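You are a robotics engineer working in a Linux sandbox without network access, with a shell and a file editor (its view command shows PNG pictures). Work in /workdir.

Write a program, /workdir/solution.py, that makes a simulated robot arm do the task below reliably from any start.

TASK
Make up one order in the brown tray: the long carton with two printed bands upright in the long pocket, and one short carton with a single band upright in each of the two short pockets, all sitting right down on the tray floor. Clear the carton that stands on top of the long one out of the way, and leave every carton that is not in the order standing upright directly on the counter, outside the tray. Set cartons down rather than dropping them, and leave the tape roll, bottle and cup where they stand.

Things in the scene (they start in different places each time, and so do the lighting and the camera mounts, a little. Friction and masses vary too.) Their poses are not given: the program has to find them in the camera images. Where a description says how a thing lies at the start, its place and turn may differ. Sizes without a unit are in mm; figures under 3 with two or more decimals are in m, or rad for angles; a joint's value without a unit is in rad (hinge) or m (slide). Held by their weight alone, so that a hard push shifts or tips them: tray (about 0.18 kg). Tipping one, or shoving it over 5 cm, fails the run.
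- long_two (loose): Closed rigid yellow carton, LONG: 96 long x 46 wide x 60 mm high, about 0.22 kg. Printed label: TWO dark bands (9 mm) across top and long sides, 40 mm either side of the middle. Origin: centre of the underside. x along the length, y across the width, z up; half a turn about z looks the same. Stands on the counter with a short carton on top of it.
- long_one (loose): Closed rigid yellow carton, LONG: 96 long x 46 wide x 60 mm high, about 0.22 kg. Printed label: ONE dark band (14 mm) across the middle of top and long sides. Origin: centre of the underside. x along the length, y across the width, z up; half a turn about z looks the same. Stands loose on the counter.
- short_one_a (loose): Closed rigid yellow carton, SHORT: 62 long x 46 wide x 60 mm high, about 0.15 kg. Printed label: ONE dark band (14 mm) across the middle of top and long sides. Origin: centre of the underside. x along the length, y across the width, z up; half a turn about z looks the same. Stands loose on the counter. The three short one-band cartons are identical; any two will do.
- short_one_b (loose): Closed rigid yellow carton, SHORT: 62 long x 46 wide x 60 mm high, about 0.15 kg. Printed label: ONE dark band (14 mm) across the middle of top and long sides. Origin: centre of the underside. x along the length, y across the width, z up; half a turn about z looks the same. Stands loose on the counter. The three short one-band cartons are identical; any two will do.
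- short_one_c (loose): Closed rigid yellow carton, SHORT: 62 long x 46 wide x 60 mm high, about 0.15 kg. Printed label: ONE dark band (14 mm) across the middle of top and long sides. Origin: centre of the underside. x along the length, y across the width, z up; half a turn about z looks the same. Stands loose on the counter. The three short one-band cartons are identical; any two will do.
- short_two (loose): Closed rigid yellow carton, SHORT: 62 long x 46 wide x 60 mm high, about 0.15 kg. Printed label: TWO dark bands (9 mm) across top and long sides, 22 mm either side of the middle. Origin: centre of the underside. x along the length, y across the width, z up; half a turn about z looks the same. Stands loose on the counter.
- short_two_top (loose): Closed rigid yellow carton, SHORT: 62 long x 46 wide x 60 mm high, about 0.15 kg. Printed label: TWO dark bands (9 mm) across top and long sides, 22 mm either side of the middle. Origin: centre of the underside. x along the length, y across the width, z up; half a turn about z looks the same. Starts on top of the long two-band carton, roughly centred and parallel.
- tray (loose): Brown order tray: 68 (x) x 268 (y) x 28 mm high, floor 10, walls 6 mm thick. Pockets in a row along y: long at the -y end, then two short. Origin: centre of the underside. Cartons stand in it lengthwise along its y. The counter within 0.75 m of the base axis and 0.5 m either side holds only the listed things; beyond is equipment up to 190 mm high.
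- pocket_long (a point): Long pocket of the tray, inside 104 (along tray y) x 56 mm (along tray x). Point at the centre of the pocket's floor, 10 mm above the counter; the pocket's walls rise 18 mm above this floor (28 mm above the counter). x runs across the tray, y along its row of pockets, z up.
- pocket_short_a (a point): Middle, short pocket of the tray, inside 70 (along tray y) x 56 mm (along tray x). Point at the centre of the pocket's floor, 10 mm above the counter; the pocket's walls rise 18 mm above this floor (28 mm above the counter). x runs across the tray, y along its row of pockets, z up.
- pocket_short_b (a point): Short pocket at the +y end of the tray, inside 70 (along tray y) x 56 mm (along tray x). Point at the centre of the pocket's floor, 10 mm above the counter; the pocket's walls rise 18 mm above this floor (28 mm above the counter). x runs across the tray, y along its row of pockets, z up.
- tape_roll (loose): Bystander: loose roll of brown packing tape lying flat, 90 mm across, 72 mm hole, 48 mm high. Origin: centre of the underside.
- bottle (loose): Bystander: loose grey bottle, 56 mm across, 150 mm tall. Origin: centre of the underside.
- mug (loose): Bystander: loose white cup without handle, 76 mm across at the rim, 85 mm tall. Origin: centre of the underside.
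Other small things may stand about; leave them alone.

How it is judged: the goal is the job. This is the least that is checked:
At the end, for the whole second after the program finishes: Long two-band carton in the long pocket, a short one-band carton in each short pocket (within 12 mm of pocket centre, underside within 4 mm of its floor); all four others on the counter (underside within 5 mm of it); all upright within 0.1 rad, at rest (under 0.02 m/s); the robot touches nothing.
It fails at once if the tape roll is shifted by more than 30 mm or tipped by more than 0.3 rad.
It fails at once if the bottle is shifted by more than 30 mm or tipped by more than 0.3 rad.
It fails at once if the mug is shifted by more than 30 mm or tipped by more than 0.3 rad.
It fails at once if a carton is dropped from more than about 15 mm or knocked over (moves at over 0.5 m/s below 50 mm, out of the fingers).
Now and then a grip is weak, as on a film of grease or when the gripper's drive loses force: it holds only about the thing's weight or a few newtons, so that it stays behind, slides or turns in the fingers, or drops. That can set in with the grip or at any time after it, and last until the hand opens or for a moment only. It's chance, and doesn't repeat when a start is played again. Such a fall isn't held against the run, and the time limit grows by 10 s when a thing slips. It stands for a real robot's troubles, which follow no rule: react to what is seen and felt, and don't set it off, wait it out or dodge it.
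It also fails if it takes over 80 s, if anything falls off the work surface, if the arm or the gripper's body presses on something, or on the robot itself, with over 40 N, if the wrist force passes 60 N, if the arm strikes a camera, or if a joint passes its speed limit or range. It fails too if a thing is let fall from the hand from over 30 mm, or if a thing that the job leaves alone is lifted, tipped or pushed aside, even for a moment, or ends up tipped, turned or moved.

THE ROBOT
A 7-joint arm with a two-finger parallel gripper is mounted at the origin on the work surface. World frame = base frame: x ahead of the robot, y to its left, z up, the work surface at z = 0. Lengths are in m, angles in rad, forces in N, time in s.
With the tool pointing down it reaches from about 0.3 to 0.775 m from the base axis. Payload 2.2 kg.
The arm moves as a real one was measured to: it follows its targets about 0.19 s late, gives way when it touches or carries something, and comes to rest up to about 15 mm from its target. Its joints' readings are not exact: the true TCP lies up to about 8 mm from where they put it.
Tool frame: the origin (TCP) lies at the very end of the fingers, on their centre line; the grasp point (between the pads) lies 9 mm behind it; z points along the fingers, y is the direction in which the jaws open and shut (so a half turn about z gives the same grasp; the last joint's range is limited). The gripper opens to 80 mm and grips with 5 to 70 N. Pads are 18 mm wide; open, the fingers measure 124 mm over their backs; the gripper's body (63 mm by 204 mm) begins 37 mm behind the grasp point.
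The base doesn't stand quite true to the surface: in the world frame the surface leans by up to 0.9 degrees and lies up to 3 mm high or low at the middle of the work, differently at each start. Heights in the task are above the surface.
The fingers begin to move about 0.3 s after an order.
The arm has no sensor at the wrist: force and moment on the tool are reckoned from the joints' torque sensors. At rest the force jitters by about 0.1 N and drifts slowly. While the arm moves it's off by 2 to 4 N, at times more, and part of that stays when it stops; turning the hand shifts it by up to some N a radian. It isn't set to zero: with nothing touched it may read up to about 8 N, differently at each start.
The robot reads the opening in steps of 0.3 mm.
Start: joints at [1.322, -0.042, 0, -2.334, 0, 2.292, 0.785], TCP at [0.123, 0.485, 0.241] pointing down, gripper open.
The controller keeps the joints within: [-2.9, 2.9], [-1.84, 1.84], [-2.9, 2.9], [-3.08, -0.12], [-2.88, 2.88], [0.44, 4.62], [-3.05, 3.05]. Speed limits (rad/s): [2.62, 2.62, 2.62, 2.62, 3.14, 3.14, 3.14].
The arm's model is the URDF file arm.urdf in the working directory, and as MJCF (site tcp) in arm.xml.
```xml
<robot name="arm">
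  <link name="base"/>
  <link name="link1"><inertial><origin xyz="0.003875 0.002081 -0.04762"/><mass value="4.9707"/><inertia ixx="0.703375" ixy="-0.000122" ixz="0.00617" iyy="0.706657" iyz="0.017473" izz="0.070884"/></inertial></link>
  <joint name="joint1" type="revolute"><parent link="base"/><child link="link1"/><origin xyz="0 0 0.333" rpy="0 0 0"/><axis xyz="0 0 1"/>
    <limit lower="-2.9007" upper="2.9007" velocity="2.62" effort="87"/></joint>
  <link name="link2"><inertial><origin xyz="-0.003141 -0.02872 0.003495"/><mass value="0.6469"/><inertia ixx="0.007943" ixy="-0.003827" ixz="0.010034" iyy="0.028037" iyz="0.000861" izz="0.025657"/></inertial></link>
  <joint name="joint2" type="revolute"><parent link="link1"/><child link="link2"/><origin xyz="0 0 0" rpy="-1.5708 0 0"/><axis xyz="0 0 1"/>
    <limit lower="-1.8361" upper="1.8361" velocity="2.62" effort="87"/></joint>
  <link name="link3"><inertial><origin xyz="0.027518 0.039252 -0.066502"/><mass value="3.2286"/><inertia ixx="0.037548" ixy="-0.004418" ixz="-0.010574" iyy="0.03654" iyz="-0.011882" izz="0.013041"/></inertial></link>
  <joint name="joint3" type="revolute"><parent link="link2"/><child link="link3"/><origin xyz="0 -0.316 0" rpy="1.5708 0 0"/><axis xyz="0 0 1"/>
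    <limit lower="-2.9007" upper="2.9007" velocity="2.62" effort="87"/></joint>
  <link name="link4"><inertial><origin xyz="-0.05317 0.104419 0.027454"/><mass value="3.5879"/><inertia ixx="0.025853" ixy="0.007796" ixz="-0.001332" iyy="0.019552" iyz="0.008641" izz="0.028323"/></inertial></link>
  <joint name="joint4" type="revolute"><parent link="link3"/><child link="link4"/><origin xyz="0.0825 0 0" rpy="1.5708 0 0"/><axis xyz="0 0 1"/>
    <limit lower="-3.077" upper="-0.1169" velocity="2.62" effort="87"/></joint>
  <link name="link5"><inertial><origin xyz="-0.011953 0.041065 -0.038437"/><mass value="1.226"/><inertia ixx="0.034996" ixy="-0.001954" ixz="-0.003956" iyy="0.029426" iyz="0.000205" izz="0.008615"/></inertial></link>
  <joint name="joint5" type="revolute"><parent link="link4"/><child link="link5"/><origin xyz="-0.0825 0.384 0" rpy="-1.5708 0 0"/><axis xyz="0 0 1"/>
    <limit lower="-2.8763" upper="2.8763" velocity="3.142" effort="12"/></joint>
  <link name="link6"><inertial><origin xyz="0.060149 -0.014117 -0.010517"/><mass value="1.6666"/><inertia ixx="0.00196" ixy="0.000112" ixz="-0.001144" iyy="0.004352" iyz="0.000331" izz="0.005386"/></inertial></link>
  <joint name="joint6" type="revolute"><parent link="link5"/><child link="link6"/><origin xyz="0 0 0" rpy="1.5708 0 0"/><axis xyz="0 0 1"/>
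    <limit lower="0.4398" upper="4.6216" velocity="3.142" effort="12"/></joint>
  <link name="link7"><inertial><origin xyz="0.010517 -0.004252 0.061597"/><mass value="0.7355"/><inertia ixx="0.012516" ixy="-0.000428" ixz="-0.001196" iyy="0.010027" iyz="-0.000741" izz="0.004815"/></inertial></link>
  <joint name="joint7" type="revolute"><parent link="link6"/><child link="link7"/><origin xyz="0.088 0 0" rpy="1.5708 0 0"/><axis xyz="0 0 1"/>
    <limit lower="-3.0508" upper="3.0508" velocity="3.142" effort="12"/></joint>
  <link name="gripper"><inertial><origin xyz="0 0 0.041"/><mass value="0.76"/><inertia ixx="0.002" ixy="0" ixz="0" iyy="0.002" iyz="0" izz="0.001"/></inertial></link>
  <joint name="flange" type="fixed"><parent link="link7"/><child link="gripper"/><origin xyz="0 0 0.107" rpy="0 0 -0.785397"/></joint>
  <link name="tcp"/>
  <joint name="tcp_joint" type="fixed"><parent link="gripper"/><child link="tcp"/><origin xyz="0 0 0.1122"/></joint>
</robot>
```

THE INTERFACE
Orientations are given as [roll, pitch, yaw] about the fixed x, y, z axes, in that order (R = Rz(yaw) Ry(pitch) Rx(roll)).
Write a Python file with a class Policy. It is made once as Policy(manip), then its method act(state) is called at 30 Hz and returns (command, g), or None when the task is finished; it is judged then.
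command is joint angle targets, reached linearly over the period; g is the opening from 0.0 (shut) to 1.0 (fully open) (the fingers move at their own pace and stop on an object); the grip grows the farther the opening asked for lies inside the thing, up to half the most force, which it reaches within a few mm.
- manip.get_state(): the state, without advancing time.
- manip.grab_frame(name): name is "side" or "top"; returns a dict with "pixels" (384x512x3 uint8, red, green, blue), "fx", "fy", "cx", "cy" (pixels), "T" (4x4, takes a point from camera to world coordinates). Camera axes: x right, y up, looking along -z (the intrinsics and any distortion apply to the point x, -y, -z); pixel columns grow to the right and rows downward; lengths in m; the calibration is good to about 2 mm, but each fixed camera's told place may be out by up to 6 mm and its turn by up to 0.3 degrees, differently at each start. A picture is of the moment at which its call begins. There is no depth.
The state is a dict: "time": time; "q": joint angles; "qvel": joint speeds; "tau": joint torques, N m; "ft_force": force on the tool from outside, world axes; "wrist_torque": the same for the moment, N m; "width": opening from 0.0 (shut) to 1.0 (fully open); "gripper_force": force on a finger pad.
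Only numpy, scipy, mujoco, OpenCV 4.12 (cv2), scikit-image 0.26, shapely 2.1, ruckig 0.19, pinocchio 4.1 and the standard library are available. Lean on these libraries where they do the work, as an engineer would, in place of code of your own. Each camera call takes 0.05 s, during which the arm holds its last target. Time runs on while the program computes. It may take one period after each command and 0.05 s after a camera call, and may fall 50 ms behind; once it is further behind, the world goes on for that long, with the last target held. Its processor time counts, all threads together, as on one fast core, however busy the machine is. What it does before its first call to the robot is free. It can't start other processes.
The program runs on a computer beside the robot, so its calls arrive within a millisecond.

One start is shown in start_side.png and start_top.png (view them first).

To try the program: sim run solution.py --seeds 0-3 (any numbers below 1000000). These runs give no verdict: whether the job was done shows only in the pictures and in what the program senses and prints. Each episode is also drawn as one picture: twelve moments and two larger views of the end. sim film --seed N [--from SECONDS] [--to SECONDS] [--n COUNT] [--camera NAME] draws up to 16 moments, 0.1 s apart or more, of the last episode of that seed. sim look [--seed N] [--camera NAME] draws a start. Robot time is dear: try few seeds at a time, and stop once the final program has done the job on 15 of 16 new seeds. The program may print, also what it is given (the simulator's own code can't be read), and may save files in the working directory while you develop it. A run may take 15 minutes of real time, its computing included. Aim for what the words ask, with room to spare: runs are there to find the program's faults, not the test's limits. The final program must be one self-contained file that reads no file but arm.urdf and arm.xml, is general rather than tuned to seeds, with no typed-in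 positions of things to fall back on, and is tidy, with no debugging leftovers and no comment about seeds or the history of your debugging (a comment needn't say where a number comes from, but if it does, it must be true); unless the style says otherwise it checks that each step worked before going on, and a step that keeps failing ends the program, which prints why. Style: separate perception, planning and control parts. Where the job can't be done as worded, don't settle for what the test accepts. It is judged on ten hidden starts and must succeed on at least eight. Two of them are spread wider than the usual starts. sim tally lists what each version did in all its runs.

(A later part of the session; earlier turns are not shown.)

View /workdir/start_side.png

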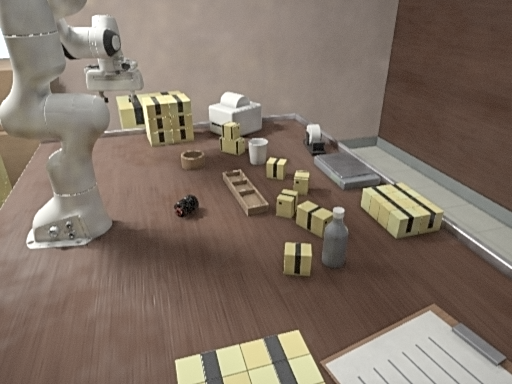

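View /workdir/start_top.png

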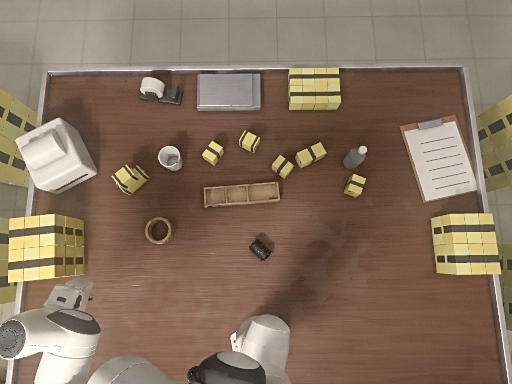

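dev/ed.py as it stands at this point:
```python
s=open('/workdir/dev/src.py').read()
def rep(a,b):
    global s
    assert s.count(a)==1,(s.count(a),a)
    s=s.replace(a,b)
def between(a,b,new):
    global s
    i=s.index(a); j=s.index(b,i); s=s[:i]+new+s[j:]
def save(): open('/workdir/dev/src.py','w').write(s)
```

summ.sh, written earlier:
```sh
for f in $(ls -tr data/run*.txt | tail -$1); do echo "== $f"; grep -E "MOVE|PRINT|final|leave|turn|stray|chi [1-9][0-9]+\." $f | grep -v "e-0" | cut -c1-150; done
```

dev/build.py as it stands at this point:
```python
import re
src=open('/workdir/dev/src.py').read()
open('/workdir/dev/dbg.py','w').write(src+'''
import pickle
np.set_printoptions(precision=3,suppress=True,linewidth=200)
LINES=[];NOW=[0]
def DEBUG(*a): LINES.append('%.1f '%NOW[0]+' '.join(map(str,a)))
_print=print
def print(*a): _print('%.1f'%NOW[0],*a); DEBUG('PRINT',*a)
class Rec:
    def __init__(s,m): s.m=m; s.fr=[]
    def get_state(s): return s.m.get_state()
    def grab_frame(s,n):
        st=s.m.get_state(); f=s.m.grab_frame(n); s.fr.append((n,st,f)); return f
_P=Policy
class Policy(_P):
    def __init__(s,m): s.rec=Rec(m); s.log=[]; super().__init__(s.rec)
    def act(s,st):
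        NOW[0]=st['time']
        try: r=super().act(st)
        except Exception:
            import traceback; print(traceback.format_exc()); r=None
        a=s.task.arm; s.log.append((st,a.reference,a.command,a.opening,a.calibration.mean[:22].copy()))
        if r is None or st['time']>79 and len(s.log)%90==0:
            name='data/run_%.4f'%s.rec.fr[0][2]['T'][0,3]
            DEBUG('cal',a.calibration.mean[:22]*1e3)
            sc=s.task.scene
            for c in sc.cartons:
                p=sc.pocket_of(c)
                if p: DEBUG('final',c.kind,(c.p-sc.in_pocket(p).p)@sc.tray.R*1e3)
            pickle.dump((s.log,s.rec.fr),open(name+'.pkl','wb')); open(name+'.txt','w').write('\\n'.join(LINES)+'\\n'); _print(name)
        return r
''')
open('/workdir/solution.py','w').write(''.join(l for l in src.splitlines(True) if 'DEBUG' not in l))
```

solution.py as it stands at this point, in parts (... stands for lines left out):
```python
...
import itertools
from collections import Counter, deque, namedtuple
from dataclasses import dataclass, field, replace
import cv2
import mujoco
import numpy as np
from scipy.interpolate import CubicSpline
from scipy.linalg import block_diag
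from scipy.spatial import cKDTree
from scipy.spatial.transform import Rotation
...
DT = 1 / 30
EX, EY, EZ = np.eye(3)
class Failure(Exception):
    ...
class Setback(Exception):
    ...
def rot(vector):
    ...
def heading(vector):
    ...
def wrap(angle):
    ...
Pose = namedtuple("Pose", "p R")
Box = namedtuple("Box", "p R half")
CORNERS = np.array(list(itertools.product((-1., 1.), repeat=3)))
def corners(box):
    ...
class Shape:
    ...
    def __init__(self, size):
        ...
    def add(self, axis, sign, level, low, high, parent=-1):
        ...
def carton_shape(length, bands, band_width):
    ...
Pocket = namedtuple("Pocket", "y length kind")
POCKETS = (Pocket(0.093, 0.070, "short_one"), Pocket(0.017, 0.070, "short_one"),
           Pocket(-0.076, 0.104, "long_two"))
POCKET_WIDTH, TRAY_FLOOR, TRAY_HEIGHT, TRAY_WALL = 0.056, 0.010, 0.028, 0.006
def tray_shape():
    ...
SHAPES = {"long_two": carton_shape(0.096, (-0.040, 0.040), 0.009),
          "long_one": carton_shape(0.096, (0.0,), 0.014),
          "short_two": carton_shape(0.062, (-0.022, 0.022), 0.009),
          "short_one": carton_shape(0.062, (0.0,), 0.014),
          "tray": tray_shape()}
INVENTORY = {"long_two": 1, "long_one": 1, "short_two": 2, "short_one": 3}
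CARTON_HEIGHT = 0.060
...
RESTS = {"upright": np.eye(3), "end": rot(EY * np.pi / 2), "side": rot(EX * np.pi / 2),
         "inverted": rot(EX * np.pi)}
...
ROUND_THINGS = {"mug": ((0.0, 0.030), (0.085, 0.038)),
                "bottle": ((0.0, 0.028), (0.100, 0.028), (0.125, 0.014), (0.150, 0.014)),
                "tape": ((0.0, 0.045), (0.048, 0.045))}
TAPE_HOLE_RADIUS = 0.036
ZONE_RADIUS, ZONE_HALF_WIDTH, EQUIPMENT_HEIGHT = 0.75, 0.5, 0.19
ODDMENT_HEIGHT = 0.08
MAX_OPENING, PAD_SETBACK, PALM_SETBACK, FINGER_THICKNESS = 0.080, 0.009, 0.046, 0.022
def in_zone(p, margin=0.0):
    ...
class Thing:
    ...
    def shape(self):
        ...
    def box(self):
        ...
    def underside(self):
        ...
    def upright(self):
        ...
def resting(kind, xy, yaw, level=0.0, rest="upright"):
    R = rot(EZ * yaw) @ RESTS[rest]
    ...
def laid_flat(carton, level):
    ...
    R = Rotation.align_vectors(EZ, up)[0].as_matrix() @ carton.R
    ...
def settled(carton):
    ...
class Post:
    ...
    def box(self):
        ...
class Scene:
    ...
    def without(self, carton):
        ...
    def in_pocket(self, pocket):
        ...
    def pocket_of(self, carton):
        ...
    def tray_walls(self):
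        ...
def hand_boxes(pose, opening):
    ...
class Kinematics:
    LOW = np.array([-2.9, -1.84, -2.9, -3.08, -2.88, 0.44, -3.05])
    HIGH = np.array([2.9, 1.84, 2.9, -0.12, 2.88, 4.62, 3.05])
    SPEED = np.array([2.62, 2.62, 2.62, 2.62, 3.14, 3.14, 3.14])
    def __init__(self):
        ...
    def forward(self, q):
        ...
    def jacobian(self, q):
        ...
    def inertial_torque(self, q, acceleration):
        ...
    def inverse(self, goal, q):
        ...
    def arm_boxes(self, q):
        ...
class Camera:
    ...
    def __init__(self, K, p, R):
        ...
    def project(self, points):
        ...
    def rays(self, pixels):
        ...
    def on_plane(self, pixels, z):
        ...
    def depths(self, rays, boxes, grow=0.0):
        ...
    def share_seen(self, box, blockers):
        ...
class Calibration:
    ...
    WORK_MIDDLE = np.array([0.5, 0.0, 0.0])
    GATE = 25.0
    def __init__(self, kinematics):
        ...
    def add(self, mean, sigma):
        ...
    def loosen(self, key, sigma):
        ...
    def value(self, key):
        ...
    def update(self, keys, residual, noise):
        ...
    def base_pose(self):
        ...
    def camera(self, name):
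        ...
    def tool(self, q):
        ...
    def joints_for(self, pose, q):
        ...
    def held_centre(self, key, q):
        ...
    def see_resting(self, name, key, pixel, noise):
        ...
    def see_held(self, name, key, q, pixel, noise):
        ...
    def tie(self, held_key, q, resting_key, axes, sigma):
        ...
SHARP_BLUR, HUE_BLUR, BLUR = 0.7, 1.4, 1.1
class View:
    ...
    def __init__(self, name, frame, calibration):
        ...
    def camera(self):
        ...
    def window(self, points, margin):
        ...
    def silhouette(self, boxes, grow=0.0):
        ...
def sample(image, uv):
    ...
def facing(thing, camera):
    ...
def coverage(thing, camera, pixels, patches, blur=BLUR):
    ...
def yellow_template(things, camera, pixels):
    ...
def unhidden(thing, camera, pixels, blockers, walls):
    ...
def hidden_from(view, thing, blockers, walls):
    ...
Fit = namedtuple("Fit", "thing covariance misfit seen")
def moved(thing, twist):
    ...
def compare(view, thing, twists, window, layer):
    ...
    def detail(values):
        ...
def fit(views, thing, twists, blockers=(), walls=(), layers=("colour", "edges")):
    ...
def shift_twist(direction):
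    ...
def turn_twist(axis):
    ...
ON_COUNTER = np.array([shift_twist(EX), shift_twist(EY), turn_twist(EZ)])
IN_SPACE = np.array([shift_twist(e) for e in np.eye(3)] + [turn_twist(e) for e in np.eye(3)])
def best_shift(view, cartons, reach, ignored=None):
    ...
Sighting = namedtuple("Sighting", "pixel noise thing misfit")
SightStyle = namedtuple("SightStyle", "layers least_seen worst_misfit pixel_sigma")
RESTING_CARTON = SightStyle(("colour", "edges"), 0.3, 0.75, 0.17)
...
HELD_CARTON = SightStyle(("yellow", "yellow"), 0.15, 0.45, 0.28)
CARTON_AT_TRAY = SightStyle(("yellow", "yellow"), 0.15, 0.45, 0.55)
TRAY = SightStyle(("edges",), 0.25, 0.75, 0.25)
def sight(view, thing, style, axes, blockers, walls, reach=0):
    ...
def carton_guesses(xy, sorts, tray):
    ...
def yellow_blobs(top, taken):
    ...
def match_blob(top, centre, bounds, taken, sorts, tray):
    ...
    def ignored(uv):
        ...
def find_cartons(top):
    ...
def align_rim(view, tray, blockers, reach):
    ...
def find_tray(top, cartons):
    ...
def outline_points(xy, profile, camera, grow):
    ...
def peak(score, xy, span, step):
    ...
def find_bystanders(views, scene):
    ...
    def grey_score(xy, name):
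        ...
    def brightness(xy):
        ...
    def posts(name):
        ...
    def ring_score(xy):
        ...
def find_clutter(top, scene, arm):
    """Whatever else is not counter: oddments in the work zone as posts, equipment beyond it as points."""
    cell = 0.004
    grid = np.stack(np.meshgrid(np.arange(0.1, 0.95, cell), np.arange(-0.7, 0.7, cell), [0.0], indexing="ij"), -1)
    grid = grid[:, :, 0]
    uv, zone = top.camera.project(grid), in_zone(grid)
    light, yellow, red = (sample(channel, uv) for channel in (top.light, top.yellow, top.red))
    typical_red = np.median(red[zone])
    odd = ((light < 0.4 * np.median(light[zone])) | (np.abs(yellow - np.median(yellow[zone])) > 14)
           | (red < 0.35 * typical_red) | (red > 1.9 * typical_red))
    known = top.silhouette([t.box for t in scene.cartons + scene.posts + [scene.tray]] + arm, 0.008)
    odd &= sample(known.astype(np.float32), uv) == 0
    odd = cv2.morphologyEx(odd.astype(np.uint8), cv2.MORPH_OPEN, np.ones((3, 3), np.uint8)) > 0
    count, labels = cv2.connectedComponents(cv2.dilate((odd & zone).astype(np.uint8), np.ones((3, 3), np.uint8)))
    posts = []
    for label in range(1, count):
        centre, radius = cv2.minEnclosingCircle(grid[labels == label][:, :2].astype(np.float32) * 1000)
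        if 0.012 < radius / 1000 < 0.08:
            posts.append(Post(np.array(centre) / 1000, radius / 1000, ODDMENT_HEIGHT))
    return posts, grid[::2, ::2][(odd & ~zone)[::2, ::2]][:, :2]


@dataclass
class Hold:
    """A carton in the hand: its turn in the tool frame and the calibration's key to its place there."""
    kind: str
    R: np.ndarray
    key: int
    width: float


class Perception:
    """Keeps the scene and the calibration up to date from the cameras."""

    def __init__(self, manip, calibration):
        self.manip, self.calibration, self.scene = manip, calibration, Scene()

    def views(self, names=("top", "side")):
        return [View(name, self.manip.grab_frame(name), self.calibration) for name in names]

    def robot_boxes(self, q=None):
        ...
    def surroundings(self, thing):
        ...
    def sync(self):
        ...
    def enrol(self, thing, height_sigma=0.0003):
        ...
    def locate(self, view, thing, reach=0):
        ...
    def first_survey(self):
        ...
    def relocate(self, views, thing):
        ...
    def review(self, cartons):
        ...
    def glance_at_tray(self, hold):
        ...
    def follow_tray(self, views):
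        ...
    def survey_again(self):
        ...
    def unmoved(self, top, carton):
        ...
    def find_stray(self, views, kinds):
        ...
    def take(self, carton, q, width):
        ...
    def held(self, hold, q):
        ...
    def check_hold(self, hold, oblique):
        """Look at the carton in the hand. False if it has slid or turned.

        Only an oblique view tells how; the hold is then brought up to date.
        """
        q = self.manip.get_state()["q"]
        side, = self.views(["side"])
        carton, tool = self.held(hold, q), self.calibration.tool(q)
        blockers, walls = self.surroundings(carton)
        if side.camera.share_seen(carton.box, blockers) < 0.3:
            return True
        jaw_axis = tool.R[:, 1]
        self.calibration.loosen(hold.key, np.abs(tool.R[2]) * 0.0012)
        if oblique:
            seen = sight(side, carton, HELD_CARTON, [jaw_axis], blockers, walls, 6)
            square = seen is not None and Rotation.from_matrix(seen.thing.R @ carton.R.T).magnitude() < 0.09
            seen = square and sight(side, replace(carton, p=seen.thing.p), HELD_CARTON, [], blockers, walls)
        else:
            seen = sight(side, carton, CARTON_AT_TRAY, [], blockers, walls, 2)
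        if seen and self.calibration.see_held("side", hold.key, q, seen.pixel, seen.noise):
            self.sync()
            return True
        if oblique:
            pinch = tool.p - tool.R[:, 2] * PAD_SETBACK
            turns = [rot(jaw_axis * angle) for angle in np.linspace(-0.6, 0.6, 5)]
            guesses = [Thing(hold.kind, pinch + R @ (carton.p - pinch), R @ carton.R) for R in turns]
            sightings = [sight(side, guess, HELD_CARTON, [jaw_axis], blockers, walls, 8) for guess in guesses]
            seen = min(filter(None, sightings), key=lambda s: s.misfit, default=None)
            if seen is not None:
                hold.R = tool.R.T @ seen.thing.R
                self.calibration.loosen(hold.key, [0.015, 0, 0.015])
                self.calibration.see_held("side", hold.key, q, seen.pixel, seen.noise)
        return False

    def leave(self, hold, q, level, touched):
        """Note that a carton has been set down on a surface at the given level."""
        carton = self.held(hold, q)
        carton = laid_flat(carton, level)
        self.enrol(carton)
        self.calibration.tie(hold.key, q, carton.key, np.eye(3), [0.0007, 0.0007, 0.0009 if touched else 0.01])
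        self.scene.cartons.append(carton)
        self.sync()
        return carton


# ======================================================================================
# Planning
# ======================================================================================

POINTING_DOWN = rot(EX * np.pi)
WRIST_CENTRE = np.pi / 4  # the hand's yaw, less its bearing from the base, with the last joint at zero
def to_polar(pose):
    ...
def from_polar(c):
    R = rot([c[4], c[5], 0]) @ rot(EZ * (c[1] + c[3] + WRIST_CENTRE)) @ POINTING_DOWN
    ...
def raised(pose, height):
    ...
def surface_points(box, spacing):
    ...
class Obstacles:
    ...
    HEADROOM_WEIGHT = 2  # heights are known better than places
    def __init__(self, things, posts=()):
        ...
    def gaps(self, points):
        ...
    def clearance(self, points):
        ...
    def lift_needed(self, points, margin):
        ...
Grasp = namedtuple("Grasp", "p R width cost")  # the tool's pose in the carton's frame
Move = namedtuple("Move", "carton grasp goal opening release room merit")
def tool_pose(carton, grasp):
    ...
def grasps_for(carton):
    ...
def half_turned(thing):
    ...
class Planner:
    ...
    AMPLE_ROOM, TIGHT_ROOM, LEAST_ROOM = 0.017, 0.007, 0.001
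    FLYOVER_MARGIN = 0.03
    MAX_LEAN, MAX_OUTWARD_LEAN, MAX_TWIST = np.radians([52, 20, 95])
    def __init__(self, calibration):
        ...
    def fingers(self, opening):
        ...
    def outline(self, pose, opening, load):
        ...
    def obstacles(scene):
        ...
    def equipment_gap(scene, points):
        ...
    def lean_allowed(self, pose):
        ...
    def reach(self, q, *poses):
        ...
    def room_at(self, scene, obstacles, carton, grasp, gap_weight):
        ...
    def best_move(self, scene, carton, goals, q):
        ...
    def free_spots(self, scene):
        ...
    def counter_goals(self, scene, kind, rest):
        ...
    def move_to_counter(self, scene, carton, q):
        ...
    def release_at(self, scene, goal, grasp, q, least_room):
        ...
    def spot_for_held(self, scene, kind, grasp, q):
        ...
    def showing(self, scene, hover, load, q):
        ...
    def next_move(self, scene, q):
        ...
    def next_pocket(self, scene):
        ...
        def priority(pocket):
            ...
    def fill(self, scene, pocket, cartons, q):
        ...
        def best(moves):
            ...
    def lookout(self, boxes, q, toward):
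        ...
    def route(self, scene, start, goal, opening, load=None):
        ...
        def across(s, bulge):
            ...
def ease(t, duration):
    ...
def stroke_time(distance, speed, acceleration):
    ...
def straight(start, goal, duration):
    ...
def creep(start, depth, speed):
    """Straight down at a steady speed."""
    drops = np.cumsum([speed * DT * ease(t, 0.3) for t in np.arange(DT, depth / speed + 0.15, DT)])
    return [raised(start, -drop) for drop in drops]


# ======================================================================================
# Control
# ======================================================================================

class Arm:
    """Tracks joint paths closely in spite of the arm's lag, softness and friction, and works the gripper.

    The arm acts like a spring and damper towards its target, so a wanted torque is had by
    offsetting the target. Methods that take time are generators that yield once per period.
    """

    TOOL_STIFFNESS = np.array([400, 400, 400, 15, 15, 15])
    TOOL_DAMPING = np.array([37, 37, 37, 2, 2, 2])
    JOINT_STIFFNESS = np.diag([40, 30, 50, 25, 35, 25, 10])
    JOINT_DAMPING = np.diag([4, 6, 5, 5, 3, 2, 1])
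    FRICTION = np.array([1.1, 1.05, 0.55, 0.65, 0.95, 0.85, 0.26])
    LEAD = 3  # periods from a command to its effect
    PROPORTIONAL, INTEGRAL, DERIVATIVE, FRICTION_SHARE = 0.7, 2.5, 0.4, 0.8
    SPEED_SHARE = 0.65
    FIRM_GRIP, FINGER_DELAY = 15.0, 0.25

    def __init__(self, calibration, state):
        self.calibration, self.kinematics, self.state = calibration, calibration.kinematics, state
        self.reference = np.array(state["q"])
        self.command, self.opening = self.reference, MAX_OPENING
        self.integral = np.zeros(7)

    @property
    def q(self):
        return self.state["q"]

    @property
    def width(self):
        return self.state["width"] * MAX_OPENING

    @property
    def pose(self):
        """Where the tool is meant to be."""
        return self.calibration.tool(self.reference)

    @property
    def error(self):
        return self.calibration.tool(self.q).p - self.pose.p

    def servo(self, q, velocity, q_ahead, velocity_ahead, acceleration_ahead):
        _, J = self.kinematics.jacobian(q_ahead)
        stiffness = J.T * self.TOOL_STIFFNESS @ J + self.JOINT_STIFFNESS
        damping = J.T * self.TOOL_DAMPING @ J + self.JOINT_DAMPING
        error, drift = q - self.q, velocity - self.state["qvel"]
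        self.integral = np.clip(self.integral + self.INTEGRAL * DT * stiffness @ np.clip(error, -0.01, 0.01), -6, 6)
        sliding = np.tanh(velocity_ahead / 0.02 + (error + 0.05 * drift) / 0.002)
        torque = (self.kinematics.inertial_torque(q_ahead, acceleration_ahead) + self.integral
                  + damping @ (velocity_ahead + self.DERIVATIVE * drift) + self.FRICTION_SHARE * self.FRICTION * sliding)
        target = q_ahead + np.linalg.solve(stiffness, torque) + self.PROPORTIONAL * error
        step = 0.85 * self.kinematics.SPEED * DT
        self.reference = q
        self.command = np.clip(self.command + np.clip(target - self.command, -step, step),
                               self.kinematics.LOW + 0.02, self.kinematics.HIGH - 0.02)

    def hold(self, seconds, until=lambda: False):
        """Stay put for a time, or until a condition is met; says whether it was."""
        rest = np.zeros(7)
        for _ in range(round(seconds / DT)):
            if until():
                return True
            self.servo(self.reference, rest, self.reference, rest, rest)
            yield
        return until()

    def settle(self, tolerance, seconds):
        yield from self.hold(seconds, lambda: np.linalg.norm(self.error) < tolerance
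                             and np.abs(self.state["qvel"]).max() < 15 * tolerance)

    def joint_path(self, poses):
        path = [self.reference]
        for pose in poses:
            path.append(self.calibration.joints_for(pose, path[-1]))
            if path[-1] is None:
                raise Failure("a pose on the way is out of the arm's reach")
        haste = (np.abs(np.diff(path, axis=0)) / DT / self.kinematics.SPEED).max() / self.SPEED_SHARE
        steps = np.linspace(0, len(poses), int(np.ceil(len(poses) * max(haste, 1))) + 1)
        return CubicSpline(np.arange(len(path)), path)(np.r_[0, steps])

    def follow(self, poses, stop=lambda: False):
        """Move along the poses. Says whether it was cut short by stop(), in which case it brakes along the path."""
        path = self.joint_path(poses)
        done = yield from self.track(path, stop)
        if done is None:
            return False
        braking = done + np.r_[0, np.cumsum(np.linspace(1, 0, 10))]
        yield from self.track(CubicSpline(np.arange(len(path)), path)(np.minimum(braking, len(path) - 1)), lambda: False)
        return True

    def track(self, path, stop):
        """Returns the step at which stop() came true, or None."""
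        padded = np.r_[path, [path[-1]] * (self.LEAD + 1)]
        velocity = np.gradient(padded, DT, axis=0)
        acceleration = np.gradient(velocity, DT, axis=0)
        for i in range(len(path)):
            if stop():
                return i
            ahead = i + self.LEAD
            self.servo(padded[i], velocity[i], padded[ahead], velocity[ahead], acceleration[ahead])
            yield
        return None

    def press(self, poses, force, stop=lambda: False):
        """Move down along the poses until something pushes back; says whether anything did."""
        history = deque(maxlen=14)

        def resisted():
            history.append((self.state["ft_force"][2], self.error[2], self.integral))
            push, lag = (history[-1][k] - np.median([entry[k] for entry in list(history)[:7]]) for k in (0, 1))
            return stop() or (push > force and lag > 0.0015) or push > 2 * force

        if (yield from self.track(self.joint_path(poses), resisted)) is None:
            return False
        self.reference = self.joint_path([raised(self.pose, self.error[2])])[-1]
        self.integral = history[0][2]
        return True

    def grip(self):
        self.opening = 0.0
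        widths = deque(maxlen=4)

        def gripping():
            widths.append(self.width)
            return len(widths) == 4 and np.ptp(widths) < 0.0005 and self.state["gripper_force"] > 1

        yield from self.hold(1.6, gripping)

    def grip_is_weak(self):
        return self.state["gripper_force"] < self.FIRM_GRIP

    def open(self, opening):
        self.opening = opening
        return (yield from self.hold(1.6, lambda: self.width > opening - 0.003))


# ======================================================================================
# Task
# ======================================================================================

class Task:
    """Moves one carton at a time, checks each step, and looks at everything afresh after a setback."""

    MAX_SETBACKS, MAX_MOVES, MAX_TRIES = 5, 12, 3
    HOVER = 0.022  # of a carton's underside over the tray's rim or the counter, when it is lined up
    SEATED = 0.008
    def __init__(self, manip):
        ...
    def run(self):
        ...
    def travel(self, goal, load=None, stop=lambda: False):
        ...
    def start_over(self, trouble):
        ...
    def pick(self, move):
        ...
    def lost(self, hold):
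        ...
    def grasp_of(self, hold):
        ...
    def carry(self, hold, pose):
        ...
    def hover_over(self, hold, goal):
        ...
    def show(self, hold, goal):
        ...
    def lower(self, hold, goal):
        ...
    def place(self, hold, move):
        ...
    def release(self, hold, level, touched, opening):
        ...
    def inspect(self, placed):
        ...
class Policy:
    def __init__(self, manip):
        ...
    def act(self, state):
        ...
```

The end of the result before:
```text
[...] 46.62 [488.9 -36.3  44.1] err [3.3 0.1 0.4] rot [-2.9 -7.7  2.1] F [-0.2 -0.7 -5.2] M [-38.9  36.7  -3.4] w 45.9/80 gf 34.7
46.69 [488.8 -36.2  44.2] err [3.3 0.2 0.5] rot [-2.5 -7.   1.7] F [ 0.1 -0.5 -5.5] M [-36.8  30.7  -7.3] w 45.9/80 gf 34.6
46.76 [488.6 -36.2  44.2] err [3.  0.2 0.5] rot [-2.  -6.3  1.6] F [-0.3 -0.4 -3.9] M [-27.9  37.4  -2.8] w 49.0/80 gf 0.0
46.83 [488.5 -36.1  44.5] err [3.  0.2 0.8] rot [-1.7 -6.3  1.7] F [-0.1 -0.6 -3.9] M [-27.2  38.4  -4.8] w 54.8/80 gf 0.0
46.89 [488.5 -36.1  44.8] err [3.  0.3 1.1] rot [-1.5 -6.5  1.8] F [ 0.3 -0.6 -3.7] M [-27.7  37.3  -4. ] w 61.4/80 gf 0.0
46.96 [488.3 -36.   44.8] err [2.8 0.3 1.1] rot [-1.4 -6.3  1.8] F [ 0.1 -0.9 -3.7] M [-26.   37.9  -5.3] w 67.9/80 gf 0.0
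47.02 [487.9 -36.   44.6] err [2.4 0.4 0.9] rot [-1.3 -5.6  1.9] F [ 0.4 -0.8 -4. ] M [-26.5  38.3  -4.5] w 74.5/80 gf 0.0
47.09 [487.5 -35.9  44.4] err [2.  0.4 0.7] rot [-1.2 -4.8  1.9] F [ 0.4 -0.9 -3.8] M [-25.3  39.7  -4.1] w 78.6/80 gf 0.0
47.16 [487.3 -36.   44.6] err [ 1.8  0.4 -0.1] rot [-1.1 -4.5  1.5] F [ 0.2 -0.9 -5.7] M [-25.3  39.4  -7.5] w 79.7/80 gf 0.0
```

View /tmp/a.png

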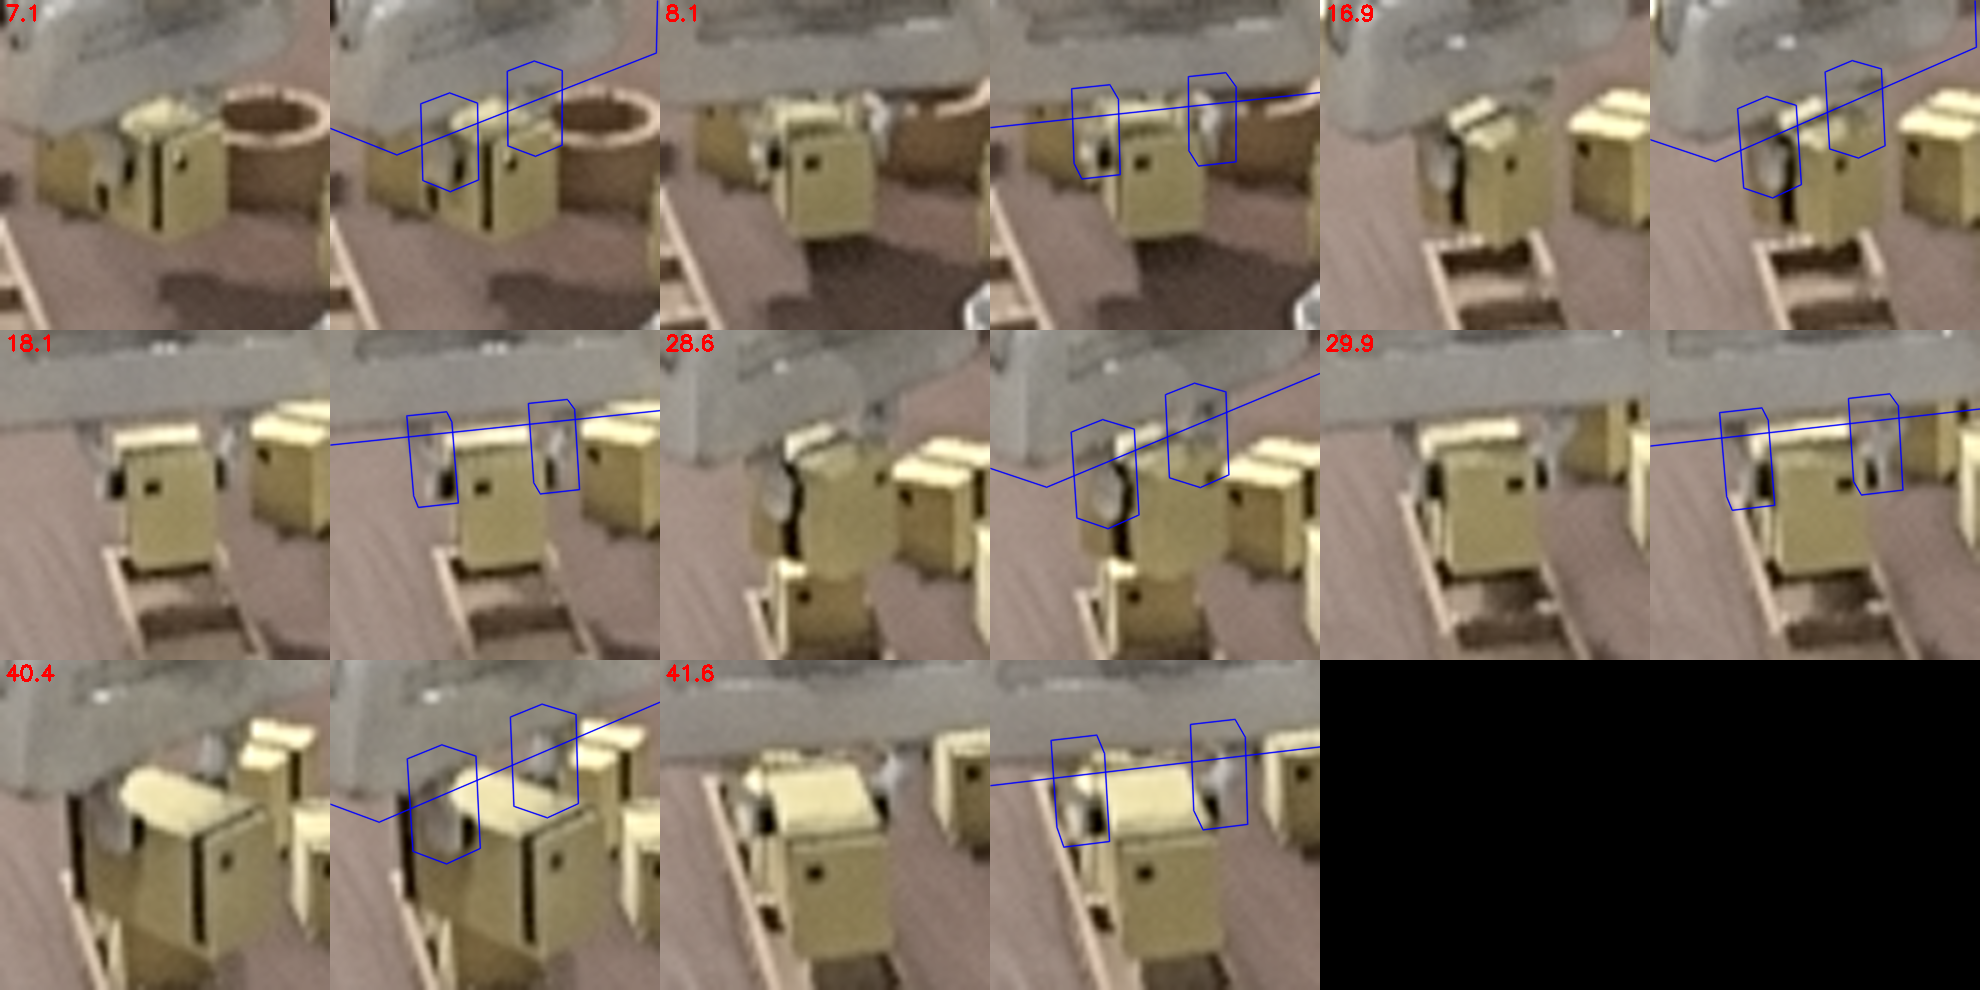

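```bash
cd /workdir; python - <<'E'
import sys; sys.path.insert(0,'dev')
from ed import *
between("        jaw_axis = tool.R[:, 1]\n","    def leave(",'''        self.calibration.loosen(hold.key, np.abs(tool.R[2]) * 0.0012)
        if not oblique:
            seen = sight(side, carton, CARTON_AT_TRAY, [], blockers, walls, 2)
            return seen is not None and self.fuse_held(hold, q, seen)

        jaw_axis, pinch = tool.R[:, 1], tool.p - tool.R[:, 2] * PAD_SETBACK

        def measure(angles, reach):
            """The best sighting from guesses turned about the pinch, and whether the carton has clearly turned."""
            guesses = [Thing(hold.kind, pinch + R @ (carton.p - pinch), R @ carton.R)
                       for R in (rot(jaw_axis * angle) for angle in angles)]
            sightings = [sight(side, guess, HELD_CARTON, [jaw_axis], blockers, walls, reach) for guess in guesses]
            best = min(filter(None, sightings), key=lambda s: s.misfit, default=None)
            if best is None:
                return None, False
            turn = Rotation.from_matrix(best.thing.R @ carton.R.T).magnitude()
            DEBUG('  hold turn', Rotation.from_matrix(best.thing.R @ carton.R.T).as_rotvec() @ jaw_axis)
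            if turn * carton.shape.half[0] > self.CLEAR_TURN:
                return best, True
            return sight(side, replace(carton, p=best.thing.p), HELD_CARTON, [], blockers, walls), False

        seen, turned = measure([0.0], 6)
        if seen is not None and not turned and self.fuse_held(hold, q, seen):
            return True
        seen, turned = measure(np.linspace(-0.9, 0.9, 7), 8)
        if seen is not None:
            hold.R = tool.R.T @ seen.thing.R
            self.calibration.loosen(hold.key, [0.015, 0, 0.015] if turned else 0.003 * EX + 0.015 * np.abs(tool.R[2]))
            self.fuse_held(hold, q, seen)
        return False

    def fuse_held(self, hold, q, seen):
        plausible = self.calibration.see_held("side", hold.key, q, seen.pixel, seen.noise)
        self.sync()
        return plausible

''')
rep('''    """Keeps the scene and the calibration up to date from the cameras."""
''','''    """Keeps the scene and the calibration up to date from the cameras."""

    CLEAR_TURN = 0.0055  # how far a held carton's ends must rise or dip for the picture to show it for certain
''')
rep("SEATED = 0.008","SEATED = 0.01")
save()
s=open('dev/build.py').read()
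s=s.replace("_P=Policy\n","""_P=Policy
SIGHTS=[]; _sight=sight
def sight(view,thing,style,axes,blockers,walls,reach=0):
    if style is HELD_CARTON and reach==6: c=view.camera; SIGHTS.append((NOW[0],view.calibration.told['side'],view.calibration.mean[:22].copy(),(thing.kind,thing.p,thing.R),axes,[tuple(b) for b in blockers],[tuple(b) for b in walls]))
    return _sight(view,thing,style,axes,blockers,walls,reach)
""").replace("pickle.dump((s.log,","pickle.dump(SIGHTS,open(name+'.sights','wb')); pickle.dump((s.log,")
open('dev/build.py','w').write(s)
E
python dev/build.py;  sim run dev/dbg.py --seeds 23-24,27,32,41,53 | grep -v drawn; sh dev/summ.sh 6
```

```text
seed 23: ran (46.31 s, 1.11 s of it while the program computed)
  peaks (forces smoothed over 0.04 s; joint_speed as a share of its limit): {'wrist_N': 10.5, 'joint_speed': 0.61}
  printed:
    44.8 The order is complete.
    data/run_0.2426
seed 24: ran (50.1 s, 0.87 s of it while the program computed)
  peaks (forces smoothed over 0.04 s; joint_speed as a share of its limit): {'wrist_N': 10.99, 'joint_speed': 0.61}
  printed:
    48.6 The order is complete.
    data/run_0.2369
seed 27: ran (46.11 s, 1.04 s of it while the program computed)
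  peaks (forces smoothed over 0.04 s; joint_speed as a share of its limit): {'wrist_N': 11.96, 'joint_speed': 0.64}
  printed:
    44.6 The order is complete.
    data/run_0.2254
seed 32: ran (48.79 s, 1.19 s of it while the program computed)
  peaks (forces smoothed over 0.04 s; joint_speed as a share of its limit): {'wrist_N': 9.39, 'joint_speed': 0.61}
  printed:
    47.3 The order is complete.
    data/run_0.2436
seed 41: ran (63.66 s, 1.96 s of it while the program computed)
  peaks (forces smoothed over 0.04 s; joint_speed as a share of its limit): {'wrist_N': 9.98, 'joint_speed': 0.65}
  printed:
    48.5 Setback: a short_one carton is not standing where it should.
    49.6 Setback: the tray cannot be made out.
    52.8 Setback: the tray cannot be made out.
    55.9 Setback: the tray cannot be made out.
    59.0 Setback: the tray cannot be made out.
    62.1 Stopped: too many setbacks, the last being that the tray cannot be made out.
    data/run_0.2216
seed 53: ran (50.73 s, 0.92 s of it while the program computed)
  peaks (forces smoothed over 0.04 s; joint_speed as a share of its limit): {'wrist_N': 10.73, 'joint_speed': 0.64}
  printed:
    49.2 The order is complete.
    data/run_0.2691
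6 run
== data/run_0.2254.txt
0.0 MOVE short_two [0.66  0.254 0.09 ] -> [0.4  0.14 0.03] room 0.0160 merit 0.0160 0.08 0.08 [0.    0.    0.003]
6.5   hold turn -0.05964820763186181
9.1   leave: underside -0.0018
11.5 MOVE short_one [0.44  0.499 0.03 ] -> [0.537 0.181 0.04 ] room 0.0170 merit 0.0170 0.08 0.08 [0.    0.    0.003]
17.5   hold turn 0.06973644859512405
20.4   leave: underside 0.0005
22.6 MOVE short_one [ 0.68  -0.006  0.03 ] -> [0.53  0.105 0.04 ] room 0.0156 merit 0.0156 0.072 0.08 [0.    0.    0.003]
28.3   hold turn 0.06745179804189864
31.3   leave: underside -0.0003
33.6 MOVE long_two [0.661 0.251 0.03 ] -> [0.522 0.013 0.04 ] room 0.0140 merit 0.0075 0.072 0.08 [0.    0.    0.016]
39.1   hold turn -0.06172728198025632
39.1    upd [-1.784  0.603] chi 11.345035087036829 sd [0.406 0.38 ]
42.3   leave: underside 0.0011
44.6 PRINT The order is complete.
44.6 final short_one [1.668 2.391 0.   ]
44.6 final short_one [2.04  2.462 0.   ]
44.6 final long_two [1.508 1.639 0.   ]
== data/run_0.2426.txt
0.0 MOVE short_two [0.305 0.365 0.09 ] -> [0.4  0.2  0.03] room 0.0170 merit 0.0170 0.08 0.08 [0.    0.    0.003]
6.0   hold turn -0.06053802069637534
8.5   leave: underside -0.0004
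11.1 MOVE short_one [0.651 0.295 0.03 ] -> [0.524 0.188 0.04 ] room 0.0108 merit 0.0076 0.08 0.08 [0.    0.    0.003]
18.0   hold turn -0.01389269503030461
20.8   leave: underside -0.0007
22.9 MOVE short_one [ 0.67  -0.037  0.03 ] -> [0.509 0.113 0.04 ] room 0.0170 merit 0.0170 0.08 0.08 [0.    0.    0.003]
28.3   hold turn 0.1323566154212999
31.4   leave: underside -0.0016
33.8 MOVE long_two [0.31  0.364 0.03 ] -> [0.49  0.022 0.04 ] room 0.0170 merit 0.0170 0.08 0.08 [0.    0.    0.003]
39.2   hold turn -0.0332208537539042
42.4   leave: underside -0.0002
44.8 PRINT The order is complete.
44.8 final short_one [1.266 1.652 0.   ]
44.8 final short_one [2.036 1.23  0.   ]
44.8 final long_two [ 2.196 -0.078  0.   ]
== data/run_0.2369.txt
0.0 MOVE short_two [ 0.476 -0.522  0.09 ] -> [ 0.4  -0.14  0.03] room 0.0170 merit 0.0170 0.08 0.08 [0.    0.    0.003]
8.5   hold turn -0.0121311095593565
11.2   leave: underside -0.0001
13.7 MOVE short_one [0.571 0.176 0.03 ] -> [0.53  0.036 0.04 ] room 0.0170 merit 0.0170 0.08 0.08 [0.    0.    0.003]
19.6   hold turn 0.057869523315195064
22.3   leave: underside 0.0038
24.6 MOVE short_one [0.494 0.39  0.03 ] -> [ 0.53 -0.04  0.04] room 0.0170 merit 0.0170 0.08 0.08 [0.    0.    0.003]
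31.0   hold turn 0.054502565504263974
34.5   leave: underside 0.0002
37.0 MOVE long_two [ 0.481 -0.519  0.03 ] -> [ 0.531 -0.133  0.04 ] room 0.0170 merit 0.0170 0.08 0.08 [0.    0.    0.003]
43.4   hold turn 0.014270992727108163
46.3   leave: underside 0.0012
48.6 PRINT The order is complete.
48.6 final short_one [2.408 0.627 0.   ]
48.6 final short_one [ 2.326 -0.098  0.   ]
48.6 final long_two [ 2.073 -0.576  0.   ]
== data/run_0.2436.txt
0.0 MOVE short_two [0.549 0.298 0.09 ] -> [ 0.42 -0.14  0.03] room 0.0170 merit 0.0170 0.08 0.08 [0.    0.    0.003]
6.8   hold turn -0.04646072054128941
9.2   leave: underside 0.0017
11.7 MOVE short_one [0.466 0.227 0.03 ] -> [ 0.554 -0.034  0.04 ] room 0.0097 merit 0.0065 0.08 0.08 [0.    0.    0.003]
17.9   hold turn -0.011290290056178133
21.1   leave: underside -0.0011
23.4 MOVE short_one [0.526 0.479 0.03 ] -> [0.561 0.041 0.04 ] room 0.0170 merit 0.0170 0.08 0.08 [0.    0.    0.003]
29.7   hold turn -0.04274185680083431
32.6   leave: underside 0.0011
34.9 MOVE long_two [0.553 0.287 0.03 ] -> [ 0.546 -0.127  0.04 ] room 0.0140 merit 0.0055 0.08 0.08 [0.01  0.    0.016]
42.1   hold turn -0.011538219024248873
45.0   leave: underside 0.0013
47.3 PRINT The order is complete.
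47.3 final short_one [1.727 1.063 0.   ]
47.3 final short_one [2.033 0.092 0.   ]
47.3 final long_two [ 2.099 -0.853  0.   ]
== data/run_0.2691.txt
0.0 MOVE short_two [ 0.574 -0.387  0.09 ] -> [0.52 0.14 0.03] room 0.0170 merit 0.0170 0.08 0.08 [0.    0.    0.003]
8.8   hold turn 0.0737523971343346
11.0   leave: underside -0.0025
13.6 MOVE short_one [0.513 0.431 0.03 ] -> [0.383 0.216 0.04 ] room 0.0170 merit 0.0170 0.08 0.08 [0.    0.    0.003]
19.9   hold turn 0.005452523516734125
22.6   leave: underside -0.0004
24.9 MOVE short_one [0.674 0.223 0.03 ] -> [0.4   0.142 0.04 ] room 0.0170 merit 0.0170 0.08 0.08 [0.    0.    0.003]
31.0   hold turn -0.0850319706114271
33.9   leave: underside -0.0005
36.3 MOVE long_two [ 0.574 -0.382  0.03 ] -> [0.419 0.05  0.04 ] room 0.0170 merit 0.0170 0.08 0.08 [0.    0.    0.003]
43.8   hold turn 0.001932554866592218
46.7   leave: underside 0.0002
49.2 PRINT The order is complete.
49.2 final short_one [ 2.171 -0.405  0.   ]
49.2 final short_one [1.886 0.627 0.   ]
49.2 final long_two [ 1.976 -1.952  0.   ]
== data/run_0.2216.txt
0.0 MOVE short_two [ 0.486 -0.221  0.09 ] -> [0.48 0.16 0.03] room 0.0170 merit 0.0170 0.08 0.08 [0.    0.    0.003]
7.6   hold turn 0.05287605267228233
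10.0   leave: underside -0.0002
12.3 MOVE long_two [ 0.488 -0.221  0.03 ] -> [0.621 0.081 0.04 ] room 0.0162 merit 0.0094 0.08 0.08 [0.034 0.    0.003]
20.3   hold turn -0.061553129951692966
23.0   leave: underside 0.0073
23.0    upd [0.    0.    0.007] chi 17.73209043671522 sd [0.001 0.001 0.001]
25.5 MOVE short_one [0.573 0.399 0.03 ] -> [0.593 0.246 0.04 ] room 0.0170 merit 0.0170 0.08 0.066 [0.    0.    0.003]
30.7   hold turn 0.0255335352314527
33.6   leave: underside 0.0002
35.9 MOVE short_one [ 0.599 -0.132  0.03 ] -> [0.606 0.171 0.04 ] room 0.0150 merit 0.0084 0.08 0.072 [-0.018  0.     0.003]
42.5   hold turn 0.028858659672518445
46.2   leave: underside 0.0012
48.5 PRINT Setback: a short_one carton is not standing where it should.
49.6 PRINT Setback: the tray cannot be made out.
52.8 PRINT Setback: the tray cannot be made out.
55.9 PRINT Setback: the tray cannot be made out.
59.0 PRINT Setback: the tray cannot be made out.
62.1 PRINT Stopped: too many setbacks, the last being that the tray cannot be made out.
62.1 final long_two [2.118 3.69  0.   ]
62.1 final short_one [1.946 1.314 0.   ]
62.1 final short_one [1.399 1.67  0.   ]
```

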